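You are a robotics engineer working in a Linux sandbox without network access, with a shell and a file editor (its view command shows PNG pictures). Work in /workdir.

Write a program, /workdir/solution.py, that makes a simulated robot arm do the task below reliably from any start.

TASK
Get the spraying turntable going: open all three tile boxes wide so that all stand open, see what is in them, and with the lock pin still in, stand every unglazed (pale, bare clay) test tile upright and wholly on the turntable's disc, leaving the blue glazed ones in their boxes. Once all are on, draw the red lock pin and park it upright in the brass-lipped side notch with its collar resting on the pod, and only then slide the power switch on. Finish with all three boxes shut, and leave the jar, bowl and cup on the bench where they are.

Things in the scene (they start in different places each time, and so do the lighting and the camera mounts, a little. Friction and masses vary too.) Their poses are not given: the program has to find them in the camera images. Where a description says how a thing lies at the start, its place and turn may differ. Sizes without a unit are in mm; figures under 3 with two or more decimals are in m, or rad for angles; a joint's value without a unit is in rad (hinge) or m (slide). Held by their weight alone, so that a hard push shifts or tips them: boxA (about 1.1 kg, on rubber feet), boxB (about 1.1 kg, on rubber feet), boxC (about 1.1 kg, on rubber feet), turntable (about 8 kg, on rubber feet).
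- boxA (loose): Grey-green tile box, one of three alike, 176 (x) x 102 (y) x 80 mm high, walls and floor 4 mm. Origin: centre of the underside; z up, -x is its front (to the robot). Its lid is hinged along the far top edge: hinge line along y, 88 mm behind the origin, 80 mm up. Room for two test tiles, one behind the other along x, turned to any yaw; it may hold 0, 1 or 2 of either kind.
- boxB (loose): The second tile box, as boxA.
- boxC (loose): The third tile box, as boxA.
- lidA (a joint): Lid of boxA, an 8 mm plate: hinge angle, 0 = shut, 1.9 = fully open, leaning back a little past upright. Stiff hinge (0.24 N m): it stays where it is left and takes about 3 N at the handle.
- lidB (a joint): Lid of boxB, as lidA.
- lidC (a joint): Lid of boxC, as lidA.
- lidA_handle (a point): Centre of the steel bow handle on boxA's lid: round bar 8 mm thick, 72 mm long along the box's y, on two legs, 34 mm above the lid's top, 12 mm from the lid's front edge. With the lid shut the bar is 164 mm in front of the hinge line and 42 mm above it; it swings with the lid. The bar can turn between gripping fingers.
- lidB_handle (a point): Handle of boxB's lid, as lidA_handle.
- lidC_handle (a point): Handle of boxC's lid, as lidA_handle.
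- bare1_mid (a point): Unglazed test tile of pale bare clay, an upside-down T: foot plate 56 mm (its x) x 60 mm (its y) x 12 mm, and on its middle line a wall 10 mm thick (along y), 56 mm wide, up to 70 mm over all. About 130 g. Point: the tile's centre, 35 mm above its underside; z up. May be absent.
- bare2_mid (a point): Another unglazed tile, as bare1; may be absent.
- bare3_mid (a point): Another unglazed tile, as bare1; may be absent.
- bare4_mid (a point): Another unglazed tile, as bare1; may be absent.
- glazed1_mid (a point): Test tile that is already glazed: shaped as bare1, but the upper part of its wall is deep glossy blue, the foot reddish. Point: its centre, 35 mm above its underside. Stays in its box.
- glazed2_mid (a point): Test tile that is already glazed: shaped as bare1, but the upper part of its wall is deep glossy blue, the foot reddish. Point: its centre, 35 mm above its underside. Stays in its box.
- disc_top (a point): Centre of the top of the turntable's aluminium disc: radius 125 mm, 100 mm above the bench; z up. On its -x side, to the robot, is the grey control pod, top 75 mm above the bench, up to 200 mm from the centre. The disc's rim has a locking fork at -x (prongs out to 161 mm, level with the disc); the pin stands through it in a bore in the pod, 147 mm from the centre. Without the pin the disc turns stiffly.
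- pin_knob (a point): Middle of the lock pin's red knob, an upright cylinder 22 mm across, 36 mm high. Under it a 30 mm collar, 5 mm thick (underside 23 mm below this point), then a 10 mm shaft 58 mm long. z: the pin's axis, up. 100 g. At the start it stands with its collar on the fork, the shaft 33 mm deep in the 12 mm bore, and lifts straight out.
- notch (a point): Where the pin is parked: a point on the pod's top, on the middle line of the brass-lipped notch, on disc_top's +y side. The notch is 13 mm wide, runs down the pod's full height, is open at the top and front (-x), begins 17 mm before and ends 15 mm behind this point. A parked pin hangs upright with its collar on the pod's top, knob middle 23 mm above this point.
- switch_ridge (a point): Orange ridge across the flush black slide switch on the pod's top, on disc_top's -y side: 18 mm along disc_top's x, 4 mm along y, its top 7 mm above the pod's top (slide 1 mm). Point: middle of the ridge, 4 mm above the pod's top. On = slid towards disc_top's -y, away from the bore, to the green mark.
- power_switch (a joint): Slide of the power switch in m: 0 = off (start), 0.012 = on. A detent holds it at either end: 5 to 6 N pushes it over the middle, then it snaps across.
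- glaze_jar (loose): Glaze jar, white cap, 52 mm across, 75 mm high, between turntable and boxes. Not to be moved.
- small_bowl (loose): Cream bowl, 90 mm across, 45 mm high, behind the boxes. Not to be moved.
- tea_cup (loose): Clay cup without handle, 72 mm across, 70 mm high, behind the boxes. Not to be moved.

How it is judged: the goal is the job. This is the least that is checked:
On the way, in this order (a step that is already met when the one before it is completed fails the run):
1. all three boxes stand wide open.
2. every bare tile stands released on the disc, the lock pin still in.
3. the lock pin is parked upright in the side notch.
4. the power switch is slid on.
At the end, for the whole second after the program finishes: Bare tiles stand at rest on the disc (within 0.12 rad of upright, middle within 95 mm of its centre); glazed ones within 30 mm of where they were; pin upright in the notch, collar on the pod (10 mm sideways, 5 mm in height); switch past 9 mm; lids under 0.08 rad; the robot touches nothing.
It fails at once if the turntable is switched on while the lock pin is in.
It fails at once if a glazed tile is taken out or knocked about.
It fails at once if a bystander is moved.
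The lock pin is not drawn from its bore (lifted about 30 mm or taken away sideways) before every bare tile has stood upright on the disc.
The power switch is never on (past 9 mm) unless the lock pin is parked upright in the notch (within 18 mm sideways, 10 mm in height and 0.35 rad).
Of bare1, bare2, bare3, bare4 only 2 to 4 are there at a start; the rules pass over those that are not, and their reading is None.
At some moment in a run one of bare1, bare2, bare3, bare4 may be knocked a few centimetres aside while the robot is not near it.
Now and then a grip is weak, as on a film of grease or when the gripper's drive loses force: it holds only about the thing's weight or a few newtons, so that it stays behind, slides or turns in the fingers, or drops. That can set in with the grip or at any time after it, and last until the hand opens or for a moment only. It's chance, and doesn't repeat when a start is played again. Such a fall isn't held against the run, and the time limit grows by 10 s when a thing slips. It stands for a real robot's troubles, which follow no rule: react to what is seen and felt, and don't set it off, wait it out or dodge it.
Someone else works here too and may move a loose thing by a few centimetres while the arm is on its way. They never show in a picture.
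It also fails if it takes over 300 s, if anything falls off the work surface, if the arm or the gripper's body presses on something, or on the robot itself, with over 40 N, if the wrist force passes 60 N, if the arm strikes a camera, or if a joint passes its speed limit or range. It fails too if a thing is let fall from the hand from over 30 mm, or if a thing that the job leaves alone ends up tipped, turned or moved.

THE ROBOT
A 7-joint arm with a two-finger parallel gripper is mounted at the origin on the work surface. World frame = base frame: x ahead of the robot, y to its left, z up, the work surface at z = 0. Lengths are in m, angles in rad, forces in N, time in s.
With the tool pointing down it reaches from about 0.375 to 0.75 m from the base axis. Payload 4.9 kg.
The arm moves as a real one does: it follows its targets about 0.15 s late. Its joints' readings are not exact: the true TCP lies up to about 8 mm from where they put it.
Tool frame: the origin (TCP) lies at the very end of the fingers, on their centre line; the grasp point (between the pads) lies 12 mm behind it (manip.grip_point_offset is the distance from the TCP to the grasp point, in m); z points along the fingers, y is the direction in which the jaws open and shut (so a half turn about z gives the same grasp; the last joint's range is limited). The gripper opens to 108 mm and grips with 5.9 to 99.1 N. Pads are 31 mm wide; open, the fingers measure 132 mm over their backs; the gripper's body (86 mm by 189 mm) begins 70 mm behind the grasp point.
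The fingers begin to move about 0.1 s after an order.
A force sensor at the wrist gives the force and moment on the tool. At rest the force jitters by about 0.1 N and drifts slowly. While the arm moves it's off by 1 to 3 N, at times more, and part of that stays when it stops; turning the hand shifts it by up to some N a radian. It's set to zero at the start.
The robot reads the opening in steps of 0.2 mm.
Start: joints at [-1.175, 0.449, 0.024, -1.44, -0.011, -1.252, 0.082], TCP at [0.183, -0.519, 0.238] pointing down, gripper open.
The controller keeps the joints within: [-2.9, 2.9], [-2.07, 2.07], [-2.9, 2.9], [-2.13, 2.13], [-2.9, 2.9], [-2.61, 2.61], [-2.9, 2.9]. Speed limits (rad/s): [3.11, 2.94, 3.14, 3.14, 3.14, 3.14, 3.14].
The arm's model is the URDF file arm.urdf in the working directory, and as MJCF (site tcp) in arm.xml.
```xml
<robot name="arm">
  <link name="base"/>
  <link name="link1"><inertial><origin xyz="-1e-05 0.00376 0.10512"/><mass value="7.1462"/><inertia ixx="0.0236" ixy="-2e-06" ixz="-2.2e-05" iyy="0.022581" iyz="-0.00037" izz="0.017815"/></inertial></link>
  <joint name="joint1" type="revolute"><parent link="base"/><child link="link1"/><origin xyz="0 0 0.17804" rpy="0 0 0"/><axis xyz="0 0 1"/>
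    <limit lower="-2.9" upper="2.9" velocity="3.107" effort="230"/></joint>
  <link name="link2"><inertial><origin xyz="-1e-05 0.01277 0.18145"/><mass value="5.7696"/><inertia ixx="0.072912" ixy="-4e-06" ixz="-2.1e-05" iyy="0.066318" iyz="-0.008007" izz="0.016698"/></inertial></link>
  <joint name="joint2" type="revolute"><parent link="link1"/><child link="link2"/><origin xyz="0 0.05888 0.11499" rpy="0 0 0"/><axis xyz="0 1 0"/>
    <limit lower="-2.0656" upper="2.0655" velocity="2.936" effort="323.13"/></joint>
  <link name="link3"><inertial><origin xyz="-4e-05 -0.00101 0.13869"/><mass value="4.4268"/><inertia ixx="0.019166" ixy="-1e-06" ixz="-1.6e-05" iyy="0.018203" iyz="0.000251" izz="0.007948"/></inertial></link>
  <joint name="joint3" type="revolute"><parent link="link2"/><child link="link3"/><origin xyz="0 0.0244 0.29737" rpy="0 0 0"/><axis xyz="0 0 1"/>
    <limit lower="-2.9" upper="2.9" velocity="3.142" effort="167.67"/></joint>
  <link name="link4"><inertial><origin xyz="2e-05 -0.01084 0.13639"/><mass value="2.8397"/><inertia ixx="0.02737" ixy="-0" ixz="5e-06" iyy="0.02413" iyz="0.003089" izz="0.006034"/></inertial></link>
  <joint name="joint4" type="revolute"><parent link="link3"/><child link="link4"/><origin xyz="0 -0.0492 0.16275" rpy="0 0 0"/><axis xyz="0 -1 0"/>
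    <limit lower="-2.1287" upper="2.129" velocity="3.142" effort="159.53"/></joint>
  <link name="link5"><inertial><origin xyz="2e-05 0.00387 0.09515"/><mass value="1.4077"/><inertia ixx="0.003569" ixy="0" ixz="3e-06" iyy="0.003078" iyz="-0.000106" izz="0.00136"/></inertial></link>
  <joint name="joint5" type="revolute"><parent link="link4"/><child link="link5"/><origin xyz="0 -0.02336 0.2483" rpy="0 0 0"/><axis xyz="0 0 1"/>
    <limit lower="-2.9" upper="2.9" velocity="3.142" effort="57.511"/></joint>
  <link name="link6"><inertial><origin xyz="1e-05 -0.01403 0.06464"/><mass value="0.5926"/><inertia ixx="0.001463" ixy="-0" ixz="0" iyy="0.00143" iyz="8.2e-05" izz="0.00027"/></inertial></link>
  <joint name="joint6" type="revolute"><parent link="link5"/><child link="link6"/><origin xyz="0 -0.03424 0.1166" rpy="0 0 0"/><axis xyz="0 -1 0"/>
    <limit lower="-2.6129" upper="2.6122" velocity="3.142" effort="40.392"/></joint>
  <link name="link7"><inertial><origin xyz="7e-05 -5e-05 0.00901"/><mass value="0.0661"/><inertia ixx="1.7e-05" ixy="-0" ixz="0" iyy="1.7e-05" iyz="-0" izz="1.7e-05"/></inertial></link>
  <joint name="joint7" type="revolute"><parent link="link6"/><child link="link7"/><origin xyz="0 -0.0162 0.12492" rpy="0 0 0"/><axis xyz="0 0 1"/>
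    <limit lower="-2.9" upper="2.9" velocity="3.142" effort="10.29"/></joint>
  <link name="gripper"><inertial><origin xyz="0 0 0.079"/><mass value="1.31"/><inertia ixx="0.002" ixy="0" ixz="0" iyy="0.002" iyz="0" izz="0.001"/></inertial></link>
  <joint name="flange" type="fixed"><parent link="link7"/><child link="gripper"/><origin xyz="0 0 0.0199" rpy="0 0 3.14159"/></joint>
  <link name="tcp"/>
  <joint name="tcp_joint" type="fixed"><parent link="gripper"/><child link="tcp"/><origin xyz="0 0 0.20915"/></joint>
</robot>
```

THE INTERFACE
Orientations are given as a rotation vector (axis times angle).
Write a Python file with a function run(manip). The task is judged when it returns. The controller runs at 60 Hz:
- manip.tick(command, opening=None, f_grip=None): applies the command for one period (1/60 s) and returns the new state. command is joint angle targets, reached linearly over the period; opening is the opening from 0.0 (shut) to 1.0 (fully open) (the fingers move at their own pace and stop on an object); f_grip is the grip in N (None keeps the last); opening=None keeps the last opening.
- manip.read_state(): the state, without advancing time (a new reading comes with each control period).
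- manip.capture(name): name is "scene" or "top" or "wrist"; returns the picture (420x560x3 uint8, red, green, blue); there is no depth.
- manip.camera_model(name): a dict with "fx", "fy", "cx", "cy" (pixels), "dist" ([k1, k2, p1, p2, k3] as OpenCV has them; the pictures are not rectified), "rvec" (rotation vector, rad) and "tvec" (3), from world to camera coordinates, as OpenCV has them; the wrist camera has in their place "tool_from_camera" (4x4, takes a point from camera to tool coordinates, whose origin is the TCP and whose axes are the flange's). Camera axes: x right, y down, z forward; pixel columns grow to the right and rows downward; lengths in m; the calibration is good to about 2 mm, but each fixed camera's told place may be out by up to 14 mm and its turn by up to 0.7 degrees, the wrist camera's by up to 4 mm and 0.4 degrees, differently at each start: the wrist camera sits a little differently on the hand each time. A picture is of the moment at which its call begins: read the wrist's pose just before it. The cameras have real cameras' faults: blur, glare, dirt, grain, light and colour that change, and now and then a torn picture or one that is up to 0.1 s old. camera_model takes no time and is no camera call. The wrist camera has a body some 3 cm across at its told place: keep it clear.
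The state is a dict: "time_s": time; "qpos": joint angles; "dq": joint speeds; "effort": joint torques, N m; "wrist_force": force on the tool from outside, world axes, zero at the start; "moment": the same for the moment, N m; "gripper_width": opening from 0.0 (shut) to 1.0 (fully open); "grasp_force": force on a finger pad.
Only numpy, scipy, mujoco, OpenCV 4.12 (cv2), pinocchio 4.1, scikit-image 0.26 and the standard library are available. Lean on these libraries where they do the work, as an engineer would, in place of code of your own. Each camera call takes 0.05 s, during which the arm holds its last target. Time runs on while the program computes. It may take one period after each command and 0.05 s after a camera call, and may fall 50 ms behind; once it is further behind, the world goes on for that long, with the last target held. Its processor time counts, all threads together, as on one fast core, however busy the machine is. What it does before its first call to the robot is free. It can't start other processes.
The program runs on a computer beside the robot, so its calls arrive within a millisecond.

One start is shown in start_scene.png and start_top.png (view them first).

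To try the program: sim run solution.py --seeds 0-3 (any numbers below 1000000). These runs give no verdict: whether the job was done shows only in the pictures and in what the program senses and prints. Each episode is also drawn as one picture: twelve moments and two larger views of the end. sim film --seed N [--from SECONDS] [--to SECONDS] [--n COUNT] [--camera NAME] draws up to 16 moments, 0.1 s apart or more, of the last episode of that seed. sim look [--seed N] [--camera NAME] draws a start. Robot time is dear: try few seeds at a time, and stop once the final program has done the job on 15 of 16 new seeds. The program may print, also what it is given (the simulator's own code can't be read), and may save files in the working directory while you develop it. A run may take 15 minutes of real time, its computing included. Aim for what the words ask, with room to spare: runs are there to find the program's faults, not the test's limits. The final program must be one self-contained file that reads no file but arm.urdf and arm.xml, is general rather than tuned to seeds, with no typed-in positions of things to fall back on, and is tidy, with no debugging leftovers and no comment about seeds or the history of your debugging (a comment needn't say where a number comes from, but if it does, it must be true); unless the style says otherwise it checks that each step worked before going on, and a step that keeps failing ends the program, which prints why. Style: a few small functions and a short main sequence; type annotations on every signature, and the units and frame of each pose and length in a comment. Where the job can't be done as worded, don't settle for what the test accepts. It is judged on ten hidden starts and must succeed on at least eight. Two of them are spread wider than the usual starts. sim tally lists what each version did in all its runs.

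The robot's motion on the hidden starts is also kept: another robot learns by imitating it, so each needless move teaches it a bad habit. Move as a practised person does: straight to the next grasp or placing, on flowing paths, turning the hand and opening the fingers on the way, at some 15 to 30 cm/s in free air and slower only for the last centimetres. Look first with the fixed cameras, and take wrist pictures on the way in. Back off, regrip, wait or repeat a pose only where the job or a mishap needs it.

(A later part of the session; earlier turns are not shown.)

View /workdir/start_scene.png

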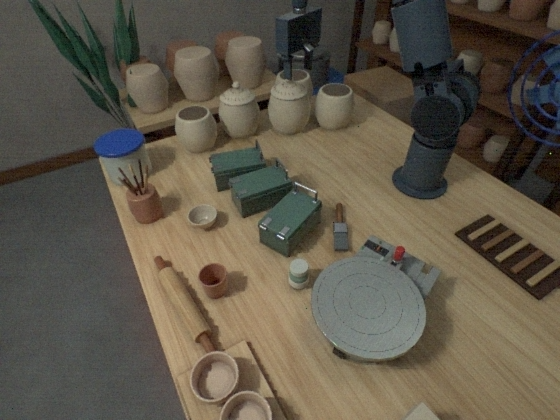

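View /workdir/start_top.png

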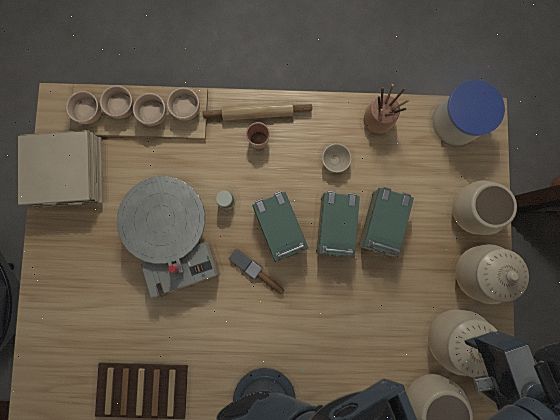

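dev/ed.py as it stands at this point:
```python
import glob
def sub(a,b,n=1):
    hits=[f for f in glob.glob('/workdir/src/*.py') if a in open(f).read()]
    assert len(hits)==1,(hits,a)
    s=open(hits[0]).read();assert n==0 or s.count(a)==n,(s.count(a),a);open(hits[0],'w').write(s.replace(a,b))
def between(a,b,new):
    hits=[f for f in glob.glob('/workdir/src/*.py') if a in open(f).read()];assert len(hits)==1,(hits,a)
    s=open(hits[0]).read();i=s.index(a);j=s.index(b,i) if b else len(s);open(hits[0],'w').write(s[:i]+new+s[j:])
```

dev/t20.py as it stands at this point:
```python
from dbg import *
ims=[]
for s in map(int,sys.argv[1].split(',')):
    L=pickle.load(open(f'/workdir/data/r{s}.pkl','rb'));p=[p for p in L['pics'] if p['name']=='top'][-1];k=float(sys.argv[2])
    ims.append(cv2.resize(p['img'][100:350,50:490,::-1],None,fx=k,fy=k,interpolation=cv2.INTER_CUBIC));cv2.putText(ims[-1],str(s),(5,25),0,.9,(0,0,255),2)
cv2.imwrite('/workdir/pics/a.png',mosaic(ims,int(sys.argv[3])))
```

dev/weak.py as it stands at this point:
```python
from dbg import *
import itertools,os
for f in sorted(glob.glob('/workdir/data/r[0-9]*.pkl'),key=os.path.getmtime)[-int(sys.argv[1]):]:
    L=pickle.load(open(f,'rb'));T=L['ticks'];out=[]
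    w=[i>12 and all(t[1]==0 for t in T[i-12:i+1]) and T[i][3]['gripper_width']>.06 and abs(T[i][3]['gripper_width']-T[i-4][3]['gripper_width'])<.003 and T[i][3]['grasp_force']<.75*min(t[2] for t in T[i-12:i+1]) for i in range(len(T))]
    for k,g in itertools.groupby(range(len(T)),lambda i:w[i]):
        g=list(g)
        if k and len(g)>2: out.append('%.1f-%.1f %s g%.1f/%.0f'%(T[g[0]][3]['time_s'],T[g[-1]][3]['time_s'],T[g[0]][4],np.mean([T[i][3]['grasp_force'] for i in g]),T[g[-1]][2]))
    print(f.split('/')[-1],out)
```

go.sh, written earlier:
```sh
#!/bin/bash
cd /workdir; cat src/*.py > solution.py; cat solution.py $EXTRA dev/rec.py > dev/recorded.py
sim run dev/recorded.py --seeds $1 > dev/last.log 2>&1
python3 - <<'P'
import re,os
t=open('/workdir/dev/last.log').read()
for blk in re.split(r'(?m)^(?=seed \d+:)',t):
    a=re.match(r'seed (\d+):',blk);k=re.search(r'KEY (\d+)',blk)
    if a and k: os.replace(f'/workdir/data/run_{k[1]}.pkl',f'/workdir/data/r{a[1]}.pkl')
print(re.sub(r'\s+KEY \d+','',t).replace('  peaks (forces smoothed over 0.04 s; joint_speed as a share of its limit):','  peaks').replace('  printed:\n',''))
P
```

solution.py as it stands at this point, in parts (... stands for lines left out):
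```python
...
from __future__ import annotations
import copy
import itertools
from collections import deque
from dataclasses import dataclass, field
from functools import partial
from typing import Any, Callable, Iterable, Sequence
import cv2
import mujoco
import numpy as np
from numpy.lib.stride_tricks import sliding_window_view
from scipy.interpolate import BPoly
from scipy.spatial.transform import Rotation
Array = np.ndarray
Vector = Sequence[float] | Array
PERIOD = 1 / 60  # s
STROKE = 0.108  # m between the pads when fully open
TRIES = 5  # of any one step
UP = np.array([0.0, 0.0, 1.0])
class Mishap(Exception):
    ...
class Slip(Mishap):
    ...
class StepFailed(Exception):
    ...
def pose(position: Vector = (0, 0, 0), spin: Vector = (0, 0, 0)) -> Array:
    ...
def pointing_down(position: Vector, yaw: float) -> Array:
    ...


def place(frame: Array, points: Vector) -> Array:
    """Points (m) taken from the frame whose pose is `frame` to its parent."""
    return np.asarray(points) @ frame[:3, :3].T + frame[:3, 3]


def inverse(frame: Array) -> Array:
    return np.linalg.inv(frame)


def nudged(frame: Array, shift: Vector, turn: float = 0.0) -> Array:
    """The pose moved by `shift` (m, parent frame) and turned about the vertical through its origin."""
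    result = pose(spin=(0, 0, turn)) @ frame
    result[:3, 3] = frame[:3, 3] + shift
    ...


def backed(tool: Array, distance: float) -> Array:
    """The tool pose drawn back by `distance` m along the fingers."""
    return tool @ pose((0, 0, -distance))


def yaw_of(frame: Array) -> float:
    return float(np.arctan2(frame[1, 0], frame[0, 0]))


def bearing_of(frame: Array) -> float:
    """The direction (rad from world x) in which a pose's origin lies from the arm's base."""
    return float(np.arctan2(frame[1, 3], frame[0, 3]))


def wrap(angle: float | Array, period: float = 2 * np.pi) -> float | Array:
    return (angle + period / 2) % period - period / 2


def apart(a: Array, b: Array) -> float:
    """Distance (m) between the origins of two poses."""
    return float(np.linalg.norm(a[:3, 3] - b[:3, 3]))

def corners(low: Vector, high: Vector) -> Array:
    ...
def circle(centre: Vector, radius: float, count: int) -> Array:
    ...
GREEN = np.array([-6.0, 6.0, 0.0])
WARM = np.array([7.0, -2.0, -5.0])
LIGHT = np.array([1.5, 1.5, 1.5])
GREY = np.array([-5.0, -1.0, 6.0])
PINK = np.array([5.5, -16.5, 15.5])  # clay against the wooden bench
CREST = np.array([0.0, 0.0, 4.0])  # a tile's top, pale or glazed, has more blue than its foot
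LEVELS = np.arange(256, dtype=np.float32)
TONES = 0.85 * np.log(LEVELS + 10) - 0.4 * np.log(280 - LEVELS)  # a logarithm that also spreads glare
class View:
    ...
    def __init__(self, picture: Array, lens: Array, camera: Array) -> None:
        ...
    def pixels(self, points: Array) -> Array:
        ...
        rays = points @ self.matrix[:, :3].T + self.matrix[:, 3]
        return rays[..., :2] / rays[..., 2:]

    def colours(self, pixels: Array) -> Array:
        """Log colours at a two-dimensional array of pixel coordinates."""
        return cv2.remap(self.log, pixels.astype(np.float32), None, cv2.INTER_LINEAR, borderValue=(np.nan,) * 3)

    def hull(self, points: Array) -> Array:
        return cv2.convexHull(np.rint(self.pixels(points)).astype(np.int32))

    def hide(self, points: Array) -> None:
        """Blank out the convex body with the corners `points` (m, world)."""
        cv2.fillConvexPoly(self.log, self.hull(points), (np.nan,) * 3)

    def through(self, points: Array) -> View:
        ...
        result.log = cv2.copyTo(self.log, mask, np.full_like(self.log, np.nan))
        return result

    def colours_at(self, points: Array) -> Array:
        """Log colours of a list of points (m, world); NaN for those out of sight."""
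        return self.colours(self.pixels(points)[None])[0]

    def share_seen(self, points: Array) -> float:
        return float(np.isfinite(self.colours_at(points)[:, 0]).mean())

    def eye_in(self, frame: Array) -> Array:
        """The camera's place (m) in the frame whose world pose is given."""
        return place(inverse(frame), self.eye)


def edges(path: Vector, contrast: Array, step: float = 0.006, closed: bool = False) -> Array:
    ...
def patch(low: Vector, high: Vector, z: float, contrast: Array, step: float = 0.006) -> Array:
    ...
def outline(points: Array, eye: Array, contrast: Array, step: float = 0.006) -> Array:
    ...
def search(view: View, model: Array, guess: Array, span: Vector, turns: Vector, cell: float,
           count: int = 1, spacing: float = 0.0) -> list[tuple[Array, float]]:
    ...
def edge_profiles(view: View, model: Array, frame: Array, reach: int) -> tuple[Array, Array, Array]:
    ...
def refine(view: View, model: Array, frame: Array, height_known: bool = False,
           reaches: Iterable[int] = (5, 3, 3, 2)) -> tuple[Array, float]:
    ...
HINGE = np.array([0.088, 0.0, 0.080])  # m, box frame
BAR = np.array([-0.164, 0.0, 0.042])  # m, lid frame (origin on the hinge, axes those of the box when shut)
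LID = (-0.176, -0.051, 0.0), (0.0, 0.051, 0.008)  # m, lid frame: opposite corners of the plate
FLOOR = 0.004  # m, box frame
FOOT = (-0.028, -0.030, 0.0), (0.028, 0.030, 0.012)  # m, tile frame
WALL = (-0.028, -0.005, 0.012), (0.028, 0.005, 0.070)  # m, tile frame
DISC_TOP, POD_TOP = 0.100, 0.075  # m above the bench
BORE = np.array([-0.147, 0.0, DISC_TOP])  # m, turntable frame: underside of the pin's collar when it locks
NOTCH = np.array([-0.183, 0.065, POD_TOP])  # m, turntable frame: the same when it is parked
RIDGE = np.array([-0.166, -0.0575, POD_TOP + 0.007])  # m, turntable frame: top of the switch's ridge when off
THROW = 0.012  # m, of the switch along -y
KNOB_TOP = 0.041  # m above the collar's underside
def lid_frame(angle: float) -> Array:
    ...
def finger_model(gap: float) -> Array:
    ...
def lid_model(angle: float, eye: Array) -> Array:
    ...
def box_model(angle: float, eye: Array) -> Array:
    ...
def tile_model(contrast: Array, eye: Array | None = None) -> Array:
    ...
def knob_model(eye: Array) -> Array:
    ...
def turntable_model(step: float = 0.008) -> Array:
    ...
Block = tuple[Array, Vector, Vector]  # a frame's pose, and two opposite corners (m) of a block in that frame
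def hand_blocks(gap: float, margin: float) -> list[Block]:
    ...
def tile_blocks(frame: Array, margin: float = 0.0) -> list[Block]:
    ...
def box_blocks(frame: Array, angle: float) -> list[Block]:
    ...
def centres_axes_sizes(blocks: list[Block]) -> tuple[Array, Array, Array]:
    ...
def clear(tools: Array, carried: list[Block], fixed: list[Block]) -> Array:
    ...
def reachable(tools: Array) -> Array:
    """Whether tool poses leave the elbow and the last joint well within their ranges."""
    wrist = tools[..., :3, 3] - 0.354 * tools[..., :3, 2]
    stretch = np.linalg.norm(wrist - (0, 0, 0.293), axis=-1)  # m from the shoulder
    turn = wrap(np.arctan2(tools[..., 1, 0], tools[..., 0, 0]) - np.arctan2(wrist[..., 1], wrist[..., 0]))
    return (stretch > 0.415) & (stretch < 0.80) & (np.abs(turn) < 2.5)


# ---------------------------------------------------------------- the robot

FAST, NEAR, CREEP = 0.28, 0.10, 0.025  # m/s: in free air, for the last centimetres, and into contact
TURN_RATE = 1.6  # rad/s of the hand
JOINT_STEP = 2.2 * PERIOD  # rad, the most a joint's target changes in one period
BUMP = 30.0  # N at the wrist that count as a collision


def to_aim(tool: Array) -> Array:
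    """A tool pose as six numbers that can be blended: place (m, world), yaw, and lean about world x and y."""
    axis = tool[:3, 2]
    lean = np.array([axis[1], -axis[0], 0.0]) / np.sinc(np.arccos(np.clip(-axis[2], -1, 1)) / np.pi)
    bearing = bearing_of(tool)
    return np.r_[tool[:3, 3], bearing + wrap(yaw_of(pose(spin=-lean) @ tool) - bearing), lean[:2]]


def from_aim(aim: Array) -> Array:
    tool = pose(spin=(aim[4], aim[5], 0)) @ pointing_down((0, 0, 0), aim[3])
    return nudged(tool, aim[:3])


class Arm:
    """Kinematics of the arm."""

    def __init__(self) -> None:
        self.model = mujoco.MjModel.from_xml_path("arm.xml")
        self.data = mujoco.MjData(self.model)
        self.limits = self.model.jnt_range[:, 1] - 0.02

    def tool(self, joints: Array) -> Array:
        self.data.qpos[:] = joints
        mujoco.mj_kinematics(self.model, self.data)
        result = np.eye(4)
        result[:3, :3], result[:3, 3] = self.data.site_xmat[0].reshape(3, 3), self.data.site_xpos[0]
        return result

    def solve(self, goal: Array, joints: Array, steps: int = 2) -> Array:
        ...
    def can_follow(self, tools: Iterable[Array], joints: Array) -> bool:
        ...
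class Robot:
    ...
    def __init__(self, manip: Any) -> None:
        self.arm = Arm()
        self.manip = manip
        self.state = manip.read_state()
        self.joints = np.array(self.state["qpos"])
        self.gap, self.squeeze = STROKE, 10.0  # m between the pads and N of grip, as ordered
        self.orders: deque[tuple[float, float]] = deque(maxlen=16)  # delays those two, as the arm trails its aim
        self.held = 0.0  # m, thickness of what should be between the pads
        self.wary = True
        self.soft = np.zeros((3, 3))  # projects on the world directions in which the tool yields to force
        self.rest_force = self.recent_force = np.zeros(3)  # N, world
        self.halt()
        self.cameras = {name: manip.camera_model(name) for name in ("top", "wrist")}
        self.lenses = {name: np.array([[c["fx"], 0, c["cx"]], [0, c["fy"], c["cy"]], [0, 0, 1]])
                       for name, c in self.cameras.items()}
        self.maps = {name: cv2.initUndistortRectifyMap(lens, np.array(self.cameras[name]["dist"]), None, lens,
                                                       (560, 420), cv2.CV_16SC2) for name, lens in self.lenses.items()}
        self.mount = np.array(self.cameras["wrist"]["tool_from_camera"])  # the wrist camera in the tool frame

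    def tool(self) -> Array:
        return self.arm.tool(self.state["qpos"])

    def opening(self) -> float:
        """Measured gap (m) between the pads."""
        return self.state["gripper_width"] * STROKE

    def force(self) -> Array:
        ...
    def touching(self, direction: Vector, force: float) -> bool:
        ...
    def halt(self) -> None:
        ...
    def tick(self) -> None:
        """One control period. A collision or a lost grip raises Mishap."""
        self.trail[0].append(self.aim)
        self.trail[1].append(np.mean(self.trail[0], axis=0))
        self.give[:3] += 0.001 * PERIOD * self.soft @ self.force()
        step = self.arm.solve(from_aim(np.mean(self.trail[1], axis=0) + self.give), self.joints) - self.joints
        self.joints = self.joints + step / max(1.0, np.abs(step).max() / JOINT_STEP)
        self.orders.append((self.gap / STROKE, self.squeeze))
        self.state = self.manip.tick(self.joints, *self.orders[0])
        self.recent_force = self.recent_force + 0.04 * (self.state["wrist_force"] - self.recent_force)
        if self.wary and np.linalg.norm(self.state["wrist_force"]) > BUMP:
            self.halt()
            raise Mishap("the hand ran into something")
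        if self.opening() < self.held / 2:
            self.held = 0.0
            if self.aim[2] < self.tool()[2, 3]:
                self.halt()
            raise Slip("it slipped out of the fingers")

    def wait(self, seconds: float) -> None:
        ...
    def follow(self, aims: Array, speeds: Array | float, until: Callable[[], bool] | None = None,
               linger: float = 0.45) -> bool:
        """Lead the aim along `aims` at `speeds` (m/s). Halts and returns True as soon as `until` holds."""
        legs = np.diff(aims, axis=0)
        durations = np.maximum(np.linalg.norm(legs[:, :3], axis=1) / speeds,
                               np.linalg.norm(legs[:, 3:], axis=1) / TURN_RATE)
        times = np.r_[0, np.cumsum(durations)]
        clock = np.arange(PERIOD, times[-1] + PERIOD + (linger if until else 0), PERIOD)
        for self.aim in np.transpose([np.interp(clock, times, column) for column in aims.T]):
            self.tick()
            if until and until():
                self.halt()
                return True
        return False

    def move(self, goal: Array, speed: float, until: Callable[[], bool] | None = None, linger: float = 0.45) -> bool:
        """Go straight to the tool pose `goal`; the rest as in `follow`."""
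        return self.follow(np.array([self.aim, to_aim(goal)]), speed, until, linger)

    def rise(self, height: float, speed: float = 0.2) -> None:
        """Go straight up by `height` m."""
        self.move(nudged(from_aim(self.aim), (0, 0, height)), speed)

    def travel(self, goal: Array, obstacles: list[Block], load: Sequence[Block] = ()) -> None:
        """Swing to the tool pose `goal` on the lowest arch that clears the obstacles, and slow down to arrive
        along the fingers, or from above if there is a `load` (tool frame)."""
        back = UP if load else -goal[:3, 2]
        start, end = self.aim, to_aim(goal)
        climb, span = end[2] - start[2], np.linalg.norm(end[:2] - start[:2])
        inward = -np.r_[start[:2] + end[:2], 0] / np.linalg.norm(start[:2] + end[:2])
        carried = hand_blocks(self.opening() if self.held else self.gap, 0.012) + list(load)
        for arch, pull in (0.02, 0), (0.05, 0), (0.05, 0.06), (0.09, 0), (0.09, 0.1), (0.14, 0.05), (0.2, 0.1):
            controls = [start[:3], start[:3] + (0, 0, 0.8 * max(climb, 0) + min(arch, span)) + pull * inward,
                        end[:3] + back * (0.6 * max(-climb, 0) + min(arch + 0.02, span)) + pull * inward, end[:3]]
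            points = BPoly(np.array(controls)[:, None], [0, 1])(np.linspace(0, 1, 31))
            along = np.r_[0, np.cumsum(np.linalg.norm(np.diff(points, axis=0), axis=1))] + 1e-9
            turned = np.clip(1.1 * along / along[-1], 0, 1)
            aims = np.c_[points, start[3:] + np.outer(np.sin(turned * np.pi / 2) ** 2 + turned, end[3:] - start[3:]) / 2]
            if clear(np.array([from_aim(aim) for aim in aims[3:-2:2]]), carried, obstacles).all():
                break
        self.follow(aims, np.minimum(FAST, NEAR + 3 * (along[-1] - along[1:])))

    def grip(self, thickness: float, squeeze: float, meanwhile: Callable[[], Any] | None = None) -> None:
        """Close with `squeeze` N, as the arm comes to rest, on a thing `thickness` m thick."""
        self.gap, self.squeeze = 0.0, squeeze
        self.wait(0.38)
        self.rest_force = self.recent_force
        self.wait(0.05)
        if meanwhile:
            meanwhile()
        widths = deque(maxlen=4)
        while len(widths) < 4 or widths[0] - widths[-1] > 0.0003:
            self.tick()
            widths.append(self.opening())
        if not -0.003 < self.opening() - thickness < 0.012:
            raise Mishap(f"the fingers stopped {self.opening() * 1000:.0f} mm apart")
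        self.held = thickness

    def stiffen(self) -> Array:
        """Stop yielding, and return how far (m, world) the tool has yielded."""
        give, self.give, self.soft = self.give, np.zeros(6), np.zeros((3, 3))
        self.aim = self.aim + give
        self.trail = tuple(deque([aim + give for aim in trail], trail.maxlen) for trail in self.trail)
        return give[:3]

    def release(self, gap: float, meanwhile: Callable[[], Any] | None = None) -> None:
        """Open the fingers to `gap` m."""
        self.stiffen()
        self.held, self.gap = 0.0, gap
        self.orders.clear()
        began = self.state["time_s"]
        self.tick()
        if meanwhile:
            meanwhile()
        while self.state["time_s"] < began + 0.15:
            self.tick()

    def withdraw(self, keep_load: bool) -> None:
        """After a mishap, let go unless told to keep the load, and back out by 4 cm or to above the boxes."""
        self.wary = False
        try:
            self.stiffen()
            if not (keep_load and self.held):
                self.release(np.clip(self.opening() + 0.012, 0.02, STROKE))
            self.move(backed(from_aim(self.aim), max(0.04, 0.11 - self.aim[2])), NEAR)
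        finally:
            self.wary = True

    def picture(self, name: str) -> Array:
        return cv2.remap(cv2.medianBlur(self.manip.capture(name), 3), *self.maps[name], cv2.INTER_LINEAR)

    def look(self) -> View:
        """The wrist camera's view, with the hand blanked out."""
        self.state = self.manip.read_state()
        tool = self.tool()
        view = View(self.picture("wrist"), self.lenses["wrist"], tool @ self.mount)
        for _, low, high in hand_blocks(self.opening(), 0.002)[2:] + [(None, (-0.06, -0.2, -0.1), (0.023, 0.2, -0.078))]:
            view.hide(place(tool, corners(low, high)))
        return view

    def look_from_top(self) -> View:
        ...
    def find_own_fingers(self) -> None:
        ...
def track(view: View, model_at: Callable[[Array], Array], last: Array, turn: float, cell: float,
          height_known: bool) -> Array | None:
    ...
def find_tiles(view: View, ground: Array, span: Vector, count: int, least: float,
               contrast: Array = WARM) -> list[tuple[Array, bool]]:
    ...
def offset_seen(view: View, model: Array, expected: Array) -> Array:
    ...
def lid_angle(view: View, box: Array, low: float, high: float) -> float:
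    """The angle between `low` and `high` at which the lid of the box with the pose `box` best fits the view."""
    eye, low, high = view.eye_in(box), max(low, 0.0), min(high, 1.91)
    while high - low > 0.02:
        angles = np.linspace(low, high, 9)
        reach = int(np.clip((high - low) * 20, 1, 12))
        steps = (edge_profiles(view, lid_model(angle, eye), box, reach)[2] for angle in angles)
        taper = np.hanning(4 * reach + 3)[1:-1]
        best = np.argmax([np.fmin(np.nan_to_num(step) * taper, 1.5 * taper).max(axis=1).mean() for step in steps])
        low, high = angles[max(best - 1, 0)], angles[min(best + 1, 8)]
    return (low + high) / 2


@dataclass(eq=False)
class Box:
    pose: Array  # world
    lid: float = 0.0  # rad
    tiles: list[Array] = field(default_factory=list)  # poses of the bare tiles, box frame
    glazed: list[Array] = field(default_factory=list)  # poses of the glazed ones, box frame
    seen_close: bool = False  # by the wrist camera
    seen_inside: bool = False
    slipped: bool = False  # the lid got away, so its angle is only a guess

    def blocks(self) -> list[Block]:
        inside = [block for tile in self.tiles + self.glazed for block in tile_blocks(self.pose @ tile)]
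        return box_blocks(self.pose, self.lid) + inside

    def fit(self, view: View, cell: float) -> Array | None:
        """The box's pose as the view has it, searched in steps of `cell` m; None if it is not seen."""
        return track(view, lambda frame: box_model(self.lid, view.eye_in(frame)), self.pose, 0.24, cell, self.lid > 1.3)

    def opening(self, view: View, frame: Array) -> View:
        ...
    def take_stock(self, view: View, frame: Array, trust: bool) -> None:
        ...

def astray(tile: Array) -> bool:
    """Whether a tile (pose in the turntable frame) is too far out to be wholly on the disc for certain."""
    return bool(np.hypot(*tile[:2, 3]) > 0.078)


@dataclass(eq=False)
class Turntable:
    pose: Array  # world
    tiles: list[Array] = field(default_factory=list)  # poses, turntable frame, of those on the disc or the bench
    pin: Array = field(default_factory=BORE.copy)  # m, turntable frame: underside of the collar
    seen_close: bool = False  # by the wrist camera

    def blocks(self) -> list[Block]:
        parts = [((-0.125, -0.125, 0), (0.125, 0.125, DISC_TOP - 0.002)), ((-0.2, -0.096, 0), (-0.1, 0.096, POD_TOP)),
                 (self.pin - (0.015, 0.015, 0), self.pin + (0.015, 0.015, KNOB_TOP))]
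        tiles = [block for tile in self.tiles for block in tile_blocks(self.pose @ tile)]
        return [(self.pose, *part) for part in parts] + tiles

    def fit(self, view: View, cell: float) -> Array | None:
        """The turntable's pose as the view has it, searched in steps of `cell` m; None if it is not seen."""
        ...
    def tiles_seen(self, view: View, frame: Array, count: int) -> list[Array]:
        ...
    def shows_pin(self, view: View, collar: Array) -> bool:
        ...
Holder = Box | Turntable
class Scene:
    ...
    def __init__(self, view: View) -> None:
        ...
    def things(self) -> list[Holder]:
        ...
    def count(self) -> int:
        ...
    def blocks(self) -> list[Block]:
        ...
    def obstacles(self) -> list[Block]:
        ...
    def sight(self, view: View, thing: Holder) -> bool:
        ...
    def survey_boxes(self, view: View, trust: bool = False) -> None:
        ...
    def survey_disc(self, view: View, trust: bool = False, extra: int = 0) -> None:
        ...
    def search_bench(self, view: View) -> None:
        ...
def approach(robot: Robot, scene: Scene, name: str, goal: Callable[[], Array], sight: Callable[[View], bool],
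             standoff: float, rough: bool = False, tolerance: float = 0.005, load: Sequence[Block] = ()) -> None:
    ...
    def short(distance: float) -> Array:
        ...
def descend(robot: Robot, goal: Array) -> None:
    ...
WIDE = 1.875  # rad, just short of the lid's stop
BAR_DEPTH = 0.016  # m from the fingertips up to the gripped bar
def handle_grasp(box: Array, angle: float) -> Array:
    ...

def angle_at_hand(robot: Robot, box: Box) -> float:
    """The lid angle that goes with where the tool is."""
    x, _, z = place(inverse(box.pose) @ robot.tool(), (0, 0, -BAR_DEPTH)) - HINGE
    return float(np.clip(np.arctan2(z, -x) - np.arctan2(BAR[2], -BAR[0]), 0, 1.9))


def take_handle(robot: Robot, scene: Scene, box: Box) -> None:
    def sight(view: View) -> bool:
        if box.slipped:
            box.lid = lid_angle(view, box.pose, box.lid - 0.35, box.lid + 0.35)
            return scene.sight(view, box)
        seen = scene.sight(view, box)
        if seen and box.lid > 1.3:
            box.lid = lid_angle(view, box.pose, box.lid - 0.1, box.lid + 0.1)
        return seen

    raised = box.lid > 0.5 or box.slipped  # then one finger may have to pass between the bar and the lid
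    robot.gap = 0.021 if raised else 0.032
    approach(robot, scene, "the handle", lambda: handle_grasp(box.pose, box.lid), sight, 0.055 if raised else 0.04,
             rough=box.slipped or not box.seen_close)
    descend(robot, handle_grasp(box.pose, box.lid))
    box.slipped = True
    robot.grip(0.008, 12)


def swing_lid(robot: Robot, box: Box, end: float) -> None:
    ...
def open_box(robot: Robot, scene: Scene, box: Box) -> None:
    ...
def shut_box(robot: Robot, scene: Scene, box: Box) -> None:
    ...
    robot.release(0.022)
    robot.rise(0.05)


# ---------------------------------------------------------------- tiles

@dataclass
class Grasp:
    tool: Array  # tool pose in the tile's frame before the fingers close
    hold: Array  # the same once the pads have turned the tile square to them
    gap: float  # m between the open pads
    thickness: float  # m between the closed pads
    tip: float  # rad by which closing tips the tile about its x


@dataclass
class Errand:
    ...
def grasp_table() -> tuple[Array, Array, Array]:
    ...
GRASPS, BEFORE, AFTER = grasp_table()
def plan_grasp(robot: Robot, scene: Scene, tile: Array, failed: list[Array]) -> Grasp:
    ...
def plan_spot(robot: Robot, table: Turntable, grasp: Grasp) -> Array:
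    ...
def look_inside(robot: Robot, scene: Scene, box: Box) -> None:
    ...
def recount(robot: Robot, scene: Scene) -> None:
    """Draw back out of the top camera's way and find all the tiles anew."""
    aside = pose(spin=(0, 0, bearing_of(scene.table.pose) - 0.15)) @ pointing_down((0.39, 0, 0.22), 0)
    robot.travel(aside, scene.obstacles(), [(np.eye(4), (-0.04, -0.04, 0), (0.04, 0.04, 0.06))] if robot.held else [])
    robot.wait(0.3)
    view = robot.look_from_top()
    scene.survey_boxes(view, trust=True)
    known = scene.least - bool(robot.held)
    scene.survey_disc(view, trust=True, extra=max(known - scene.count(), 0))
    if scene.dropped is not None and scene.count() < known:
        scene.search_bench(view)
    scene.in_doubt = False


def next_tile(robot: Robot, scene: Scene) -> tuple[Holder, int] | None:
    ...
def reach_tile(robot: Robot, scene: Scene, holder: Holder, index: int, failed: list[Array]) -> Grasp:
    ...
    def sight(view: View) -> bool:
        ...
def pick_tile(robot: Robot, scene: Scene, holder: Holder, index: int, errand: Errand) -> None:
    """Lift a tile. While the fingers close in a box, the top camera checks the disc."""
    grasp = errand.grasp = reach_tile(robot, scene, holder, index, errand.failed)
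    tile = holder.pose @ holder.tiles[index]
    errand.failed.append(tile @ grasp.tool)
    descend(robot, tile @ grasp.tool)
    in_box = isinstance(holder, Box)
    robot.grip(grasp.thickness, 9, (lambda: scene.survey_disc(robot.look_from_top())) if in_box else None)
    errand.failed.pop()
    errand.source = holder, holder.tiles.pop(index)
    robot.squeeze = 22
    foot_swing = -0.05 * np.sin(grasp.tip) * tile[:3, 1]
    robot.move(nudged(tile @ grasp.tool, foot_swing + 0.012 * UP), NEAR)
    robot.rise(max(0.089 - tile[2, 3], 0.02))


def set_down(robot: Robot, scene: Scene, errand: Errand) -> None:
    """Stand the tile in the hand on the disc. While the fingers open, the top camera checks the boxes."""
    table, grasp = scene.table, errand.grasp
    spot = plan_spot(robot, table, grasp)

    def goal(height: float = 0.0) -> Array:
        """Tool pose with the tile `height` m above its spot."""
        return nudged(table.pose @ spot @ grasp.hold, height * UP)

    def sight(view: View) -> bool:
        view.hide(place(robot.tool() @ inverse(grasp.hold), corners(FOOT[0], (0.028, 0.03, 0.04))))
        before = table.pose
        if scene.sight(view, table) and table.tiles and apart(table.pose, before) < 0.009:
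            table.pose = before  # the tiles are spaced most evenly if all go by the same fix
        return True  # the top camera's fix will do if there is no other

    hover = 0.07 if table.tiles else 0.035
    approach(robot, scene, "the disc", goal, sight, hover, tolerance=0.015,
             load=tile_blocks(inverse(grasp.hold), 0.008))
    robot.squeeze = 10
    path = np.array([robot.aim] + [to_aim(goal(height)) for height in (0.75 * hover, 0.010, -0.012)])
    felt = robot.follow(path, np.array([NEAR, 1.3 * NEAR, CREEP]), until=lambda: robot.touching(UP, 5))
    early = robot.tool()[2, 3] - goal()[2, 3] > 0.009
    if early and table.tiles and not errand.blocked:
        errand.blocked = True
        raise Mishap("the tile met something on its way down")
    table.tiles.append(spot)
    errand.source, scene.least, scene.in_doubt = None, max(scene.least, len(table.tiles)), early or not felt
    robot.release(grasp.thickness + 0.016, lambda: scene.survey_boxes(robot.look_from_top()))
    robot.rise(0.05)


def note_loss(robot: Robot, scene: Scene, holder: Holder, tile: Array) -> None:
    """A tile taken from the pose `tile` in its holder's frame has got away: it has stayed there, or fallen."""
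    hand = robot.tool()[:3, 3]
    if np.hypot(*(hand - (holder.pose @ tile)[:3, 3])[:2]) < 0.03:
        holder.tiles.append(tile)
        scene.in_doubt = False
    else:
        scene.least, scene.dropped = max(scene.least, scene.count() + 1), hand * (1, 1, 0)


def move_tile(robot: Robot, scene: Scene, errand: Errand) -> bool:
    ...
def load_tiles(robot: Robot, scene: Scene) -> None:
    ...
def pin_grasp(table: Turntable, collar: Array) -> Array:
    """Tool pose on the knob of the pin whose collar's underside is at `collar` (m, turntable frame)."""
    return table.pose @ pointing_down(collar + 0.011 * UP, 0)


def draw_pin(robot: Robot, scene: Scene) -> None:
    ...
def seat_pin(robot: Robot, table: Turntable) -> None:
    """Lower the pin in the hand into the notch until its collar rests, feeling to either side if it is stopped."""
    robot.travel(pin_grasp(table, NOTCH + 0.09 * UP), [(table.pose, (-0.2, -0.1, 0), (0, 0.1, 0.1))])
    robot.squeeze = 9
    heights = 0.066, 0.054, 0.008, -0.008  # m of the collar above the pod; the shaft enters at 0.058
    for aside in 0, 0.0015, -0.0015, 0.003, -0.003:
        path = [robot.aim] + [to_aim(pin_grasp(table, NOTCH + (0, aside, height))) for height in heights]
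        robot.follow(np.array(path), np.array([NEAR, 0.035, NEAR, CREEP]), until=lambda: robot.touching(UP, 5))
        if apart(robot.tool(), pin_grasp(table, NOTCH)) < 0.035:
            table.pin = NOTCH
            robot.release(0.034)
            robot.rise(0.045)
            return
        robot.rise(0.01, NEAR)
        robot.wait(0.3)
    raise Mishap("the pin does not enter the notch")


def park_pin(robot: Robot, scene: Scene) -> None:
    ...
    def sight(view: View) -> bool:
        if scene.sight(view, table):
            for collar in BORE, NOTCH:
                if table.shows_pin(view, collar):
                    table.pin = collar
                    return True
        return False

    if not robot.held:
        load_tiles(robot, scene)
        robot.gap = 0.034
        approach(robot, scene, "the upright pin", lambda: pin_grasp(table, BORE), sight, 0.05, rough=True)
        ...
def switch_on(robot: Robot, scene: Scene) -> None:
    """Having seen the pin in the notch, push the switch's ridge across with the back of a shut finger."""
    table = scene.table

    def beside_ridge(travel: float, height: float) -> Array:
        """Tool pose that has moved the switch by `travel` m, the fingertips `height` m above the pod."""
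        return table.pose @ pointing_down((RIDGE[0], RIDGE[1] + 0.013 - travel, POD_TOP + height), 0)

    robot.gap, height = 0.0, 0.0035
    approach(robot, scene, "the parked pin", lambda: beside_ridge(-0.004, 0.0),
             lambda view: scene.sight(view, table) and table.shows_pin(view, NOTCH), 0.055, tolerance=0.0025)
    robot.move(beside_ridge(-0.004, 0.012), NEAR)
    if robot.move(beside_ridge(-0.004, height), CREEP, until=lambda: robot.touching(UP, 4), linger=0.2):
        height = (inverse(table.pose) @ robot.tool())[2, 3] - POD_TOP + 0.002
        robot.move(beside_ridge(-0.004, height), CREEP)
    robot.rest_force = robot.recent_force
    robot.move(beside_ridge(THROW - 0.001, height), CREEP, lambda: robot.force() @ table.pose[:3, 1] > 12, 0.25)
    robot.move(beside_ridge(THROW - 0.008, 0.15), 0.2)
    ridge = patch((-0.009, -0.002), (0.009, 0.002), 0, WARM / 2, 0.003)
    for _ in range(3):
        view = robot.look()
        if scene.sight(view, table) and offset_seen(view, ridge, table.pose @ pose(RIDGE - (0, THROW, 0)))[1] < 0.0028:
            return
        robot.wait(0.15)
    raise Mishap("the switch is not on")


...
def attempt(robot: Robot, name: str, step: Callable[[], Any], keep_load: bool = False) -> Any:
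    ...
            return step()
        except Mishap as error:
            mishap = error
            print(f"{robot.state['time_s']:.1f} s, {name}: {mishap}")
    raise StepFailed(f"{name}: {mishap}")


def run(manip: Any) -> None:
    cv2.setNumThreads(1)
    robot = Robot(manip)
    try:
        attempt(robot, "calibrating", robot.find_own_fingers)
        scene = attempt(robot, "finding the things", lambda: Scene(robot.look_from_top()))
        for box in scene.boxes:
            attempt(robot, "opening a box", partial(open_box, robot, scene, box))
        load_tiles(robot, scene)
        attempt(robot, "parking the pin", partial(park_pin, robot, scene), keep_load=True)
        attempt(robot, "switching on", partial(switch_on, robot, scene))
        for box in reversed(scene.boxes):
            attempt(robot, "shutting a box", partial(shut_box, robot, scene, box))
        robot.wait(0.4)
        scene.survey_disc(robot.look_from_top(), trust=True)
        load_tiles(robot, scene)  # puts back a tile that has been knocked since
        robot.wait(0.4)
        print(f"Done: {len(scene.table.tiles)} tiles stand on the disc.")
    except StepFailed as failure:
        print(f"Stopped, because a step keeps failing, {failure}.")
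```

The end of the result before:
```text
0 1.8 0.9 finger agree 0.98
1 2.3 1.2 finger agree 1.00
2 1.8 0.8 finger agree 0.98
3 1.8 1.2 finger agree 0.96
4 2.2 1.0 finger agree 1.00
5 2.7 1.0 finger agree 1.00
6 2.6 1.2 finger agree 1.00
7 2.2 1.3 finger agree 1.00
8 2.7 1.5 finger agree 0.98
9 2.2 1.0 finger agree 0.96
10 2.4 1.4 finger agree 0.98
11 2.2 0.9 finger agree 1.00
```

```bash
cd /workdir/dev && python3 - <<'E'
from ed import *
sub('pointing_down(collar + 0.011 * UP, 0)','pointing_down(collar + 0.014 * UP, 0)')
between('''    heights = 0.066, 0.054''','''    raise Mishap("the pin does not enter''','''    heights = 0.066, 0.055, 0.008, -0.008  # m of the collar above the pod; the shaft enters at 0.058
    stopped = partial(robot.touching, UP, 5)
    for aside in 0, 0.0015, -0.0015, 0.003, -0.003:  # m, along the turntable's y
        path = [robot.aim] + [to_aim(pin_grasp(table, NOTCH + (0, aside, height))) for height in heights]
        robot.follow(np.array(path), np.array([NEAR, 1.2 * CREEP, NEAR, CREEP]), stopped)
        height = robot.tool()[2, 3] - pin_grasp(table, NOTCH)[2, 3]
        if height < 0.04:
            if height > 0.005:  # it rubs, or has slid in the fingers
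                robot.move(pin_grasp(table, NOTCH + (0, aside, 0)), CREEP, stopped)
            table.pin = NOTCH
            robot.release(0.034)
            robot.rise(0.045)
            return
        robot.rise(0.01, NEAR)
        robot.wait(0.3)
''')
sub('''    def stiffen(self) -> Array:
        """Stop yielding, and return how far (m, world) the tool has yielded."""''','''    def stiffen(self) -> None:
        """Stop yielding, and stay where that has led."""''')
sub('''for trail in self.trail)
        return give[:3]
''','''for trail in self.trail)
''')
sub('''            turned = np.clip(1.1 * along / along[-1], 0, 1)
            aims = np.c_[points, start[3:] + np.outer(np.sin(turned * np.pi / 2) ** 2 + turned, end[3:] - start[3:]) / 2]
''','''            share = np.clip(1.1 * along / along[-1], 0, 1)
            turned = (share + np.sin(share * np.pi / 2) ** 2) / 2
            aims = np.c_[points, start[3:] + np.outer(turned, end[3:] - start[3:])]
''')
sub('''        for _, low, high in hand_blocks(self.opening(), 0.002)[2:] + [(None, (-0.06, -0.2, -0.1), (0.023, 0.2, -0.078))]:
            view.hide(place(tool, corners(low, high)))
''','''        view.hide(place(tool, corners((-0.06, -0.2, -0.1), (0.023, 0.2, -0.078))))
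        for _, low, high in hand_blocks(self.opening(), 0.002)[2:]:
            view.hide(place(tool, corners(low, high)))
''')
sub('''        for arch, pull in (0.02, 0), (0.05, 0), (0.05, 0.06), (0.09, 0), (0.09, 0.1), (0.14, 0.05), (0.2, 0.1):
''','''        for arch, pull in ARCHES:
''')
sub('''BUMP = 30.0  # N at the wrist that count as a collision
''','''BUMP = 30.0  # N at the wrist that count as a collision
ARCHES = (0.02, 0), (0.05, 0), (0.05, 0.06), (0.09, 0), (0.09, 0.1), (0.14, 0.05), (0.2, 0.1)  # m up, m to the base
''')
sub('''def from_aim(aim: Array) -> Array:
''','''def from_aim(aim: Array) -> Array:
    """The tool pose that the six numbers of `to_aim` stand for."""
''')
sub('''    def tool(self, joints: Array) -> Array:
''','''    def tool(self, joints: Array) -> Array:
        """The tool's pose at the given joint angles."""
''')
sub('''    def tool(self) -> Array:
''','''    def tool(self) -> Array:
        """The tool's pose by the joint readings."""
''')
sub('''        self.wary = True
        self.soft''','''        self.wary = True  # a high force counts as a collision
        self.soft''')
sub('''    def picture(self, name: str) -> Array:
''','''    def picture(self, name: str) -> Array:
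        """A new picture from a camera, freed of speckles and lens distortion."""
''')
sub('''        """Lead the aim along `aims` at `speeds` (m/s). Halts and returns True as soon as `until` holds."""''','''        """Lead the aim along `aims` at `speeds` (m/s). Halts and returns True as soon as `until` holds, which
        is watched for `linger` s more while the arm catches up."""''')
sub('''        """Close with `squeeze` N, as the arm comes to rest, on a thing `thickness` m thick."""''','''        """Close with `squeeze` N, as the arm comes to rest, on a thing `thickness` m thick. `meanwhile` is
        called while the fingers move."""''')
sub('''        """Open the fingers to `gap` m."""''','''        """Open the fingers to `gap` m at once. `meanwhile` is called while they move."""''')
sub('''        """Go straight up by `height` m."""''','''        """Go straight up by `height` m at `speed` m/s."""''')
sub('''        """Go straight to the tool pose `goal`; the rest as in `follow`."""''','''        """Go straight to the tool pose `goal` at `speed` m/s; the rest as in `follow`."""''')
sub('''        self.give[:3] += 0.001 * PERIOD * self.soft @ self.force()
''','''        self.give[:3] += 0.001 * PERIOD * self.soft @ self.force()  # 1 mm/s for each N
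''')
sub('''    wrist = tools[..., :3, 3] - 0.354 * tools[..., :3, 2]
''','''    wrist = tools[..., :3, 3] - 0.354 * tools[..., :3, 2]  # m, world
''')
sub('''def inverse(frame: Array) -> Array:
''','''def inverse(frame: Array) -> Array:
    """The pose of the parent in the frame whose pose is given."""
''')
sub('''def yaw_of(frame: Array) -> float:
''','''def yaw_of(frame: Array) -> float:
    """The direction (rad from the parent's x) of a pose's x axis."""
''')
sub('''-> float | Array:
    return (angle''','''-> float | Array:
    """The angle brought within half a period of zero."""
    return (angle''')
sub('''    def hull(self, points: Array) -> Array:
''','''    def hull(self, points: Array) -> Array:
        """The outline (pixels) of the convex body with the corners `points` (m, world)."""
''')
sub('''    def share_seen(self, points: Array) -> float:
''','''    def share_seen(self, points: Array) -> float:
        """The share of the points (m, world) that are in sight."""
''')
sub('''def take_handle(robot: Robot, scene: Scene, box: Box) -> None:
''','''def take_handle(robot: Robot, scene: Scene, box: Box) -> None:
    """Grip the bar of a lid, wherever in its swing that stands."""
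''')
sub('''    box.slipped = True
    robot.grip(0.008, 12)''','''    box.lid_unsure = True  # until it has been led to an end
    robot.grip(0.008, 12)''')
sub('''    slipped: bool = False  # the lid got away, so its angle is only a guess''','''    lid_unsure: bool = False  # its angle is only a guess''')
sub('box.slipped','box.lid_unsure',0)
sub('''class Box:
''','''class Box:
    """A tile box and what is known to be in it."""
''')
sub('''class Turntable:
''','''class Turntable:
    """The turntable with its tiles and its pin."""
''')
sub('''class Grasp:
''','''class Grasp:
    """A way to take a tile."""
''')
sub('''    def blocks(self) -> list[Block]:
        inside''','''    def blocks(self) -> list[Block]:
        """The room (world) that the box and its tiles take up."""
        inside''')
sub('''    def blocks(self) -> list[Block]:
        parts''','''    def blocks(self) -> list[Block]:
        """The room (world) that disc, pod, pin and tiles take up."""
        parts''')
sub('''    def blocks(self) -> list[Block]:
        return [block for thing''','''    def blocks(self) -> list[Block]:
        """The room (world) that all the things take up."""
        return [block for thing''')
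sub('''    hover = 0.07 if table.tiles else 0.035
''','''    hover = 0.07 if table.tiles else 0.035  # m above the disc
''')
sub('''    foot_swing = -0.05 * np.sin(grasp.tip) * tile[:3, 1]
''','''    foot_swing = -0.05 * np.sin(grasp.tip) * tile[:3, 1]  # m, world: makes room for a tipped tile's foot
''')
sub('''    robot.gap, height = 0.0, 0.0035
''','''    robot.gap = 0.0
    height = 0.0035  # m above the pod
''')
sub('''def run(manip: Any) -> None:
''','''def run(manip: Any) -> None:
    """Do the whole job, or stop and say why."""
''')
sub('''        robot.travel(aside, scene''','''        robot.travel(aside, scene''') if False else None
sub('''    robot.travel(aside, scene.obstacles(), [(np.eye(4), (-0.04, -0.04, 0), (0.04, 0.04, 0.06))] if robot.held else [])
''','''    load = [(np.eye(4), (-0.04, -0.04, 0), (0.04, 0.04, 0.06))] if robot.held else []  # m, tool frame
    robot.travel(aside, scene.obstacles(), load)
''')
sub('''    hand = robot.tool()[:3, 3]
''','''    hand = robot.tool()[:3, 3]  # m, world
''')
sub('''its foot.
"""''','''its foot.
A tool pose is that of the TCP. Bare numbers in calls are lengths, speeds or forces in these same units.
"""''') if False else None
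E
cd ..; cat src/*.py > solution.py; awk 'length>120{print FILENAME": "FNR": "length}' solution.py
python3 - <<'E'
import ast,re
src=open('/workdir/solution.py').read();t=ast.parse(src)
for n in ast.walk(t):
    if isinstance(n,ast.FunctionDef):
        if n.returns is None or any(a.annotation is None and a.arg!='self' for a in n.args.args): print('annot',n.name)
        if len(re.findall(r'\b'+n.name+r'\b',src))<2 and not n.name.startswith('__'): print('unused',n.name)
        if n.end_lineno-n.lineno>28: print('long',n.name,n.end_lineno-n.lineno)
for n in t.body:
    if isinstance(n,(ast.Import,ast.ImportFrom)):
        for a in n.names:
            k=a.asname or a.name
            if len(re.findall(r'\b'+k+r'\b',src))<2: print('unused import',k)
    if isinstance(n,ast.Assign):
        for x in ast.walk(n.targets[0]):
            if isinstance(x,ast.Name) and len(re.findall(r'\b'+x.id+r'\b',src))<2: print('unused const',x.id)
E
dev/go.sh 100-103 | cut -c1-250; cd dev; python3 t20.py 100,101,102,103 2.1 2; python3 weak.py 4
```

View /workdir/pics/a.png

```text
long search 31
long set_down 29
unused run
unused import annotations
seed 100: ran (83.1 s, 0.45 s of it while the program computed)
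  peaks {'wrist_N': 15.57, 'joint_speed': 0.51}; upsets: ['bare4 knocked at 9.7 s']
    46.5 s, loading a tile: it slipped out of the fingers
    Done: 4 tiles stand on the disc.
seed 101: ran (69.65 s, 0.28 s of it while the program computed)
  peaks {'wrist_N': 19.25, 'joint_speed': 0.53}; upsets: ['bare1 knocked at 41.0 s']
    63.1 s, loading a tile: it slipped out of the fingers
    Done: 2 tiles stand on the disc.
seed 102: ran (63.76 s, 0.26 s of it while the program computed)
  peaks {'wrist_N': 16.09, 'joint_speed': 0.53}; upsets: ['bare4 knocked at 11.6 s']
    Done: 2 tiles stand on the disc.
seed 103: ran (51.65 s, 0.5 s of it while the program computed)
  peaks {'wrist_N': 8.89, 'joint_speed': 0.52}; upsets: ['bare3 knocked at 25.0 s']
    44.1 s, loading a tile: there is no free place on the disc
    46.7 s, loading a tile: there is no free place on the disc
    47.8 s, loading a tile: there is no free place on the disc
    48.9 s, loading a tile: there is no free place on the disc
    50.0 s, loading a tile: there is no free place on the disc
    Stopped, because a step keeps failing, loading a tile: there is no free place on the disc.
seed 100 drawn, picture: /workdir/pics/film_59_100.png
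seed 101 drawn, picture: /workdir/pics/film_59_101.png
seed 102 drawn, picture: /workdir/pics/film_59_102.png
seed 103 drawn, picture: /workdir/pics/film_59_103.png
4 run

r103.pkl []
r102.pkl []
r101.pkl ['62.7-63.1 pick_tile g5.1/22']
r100.pkl ['46.0-46.4 pick_tile g4.0/22']
```

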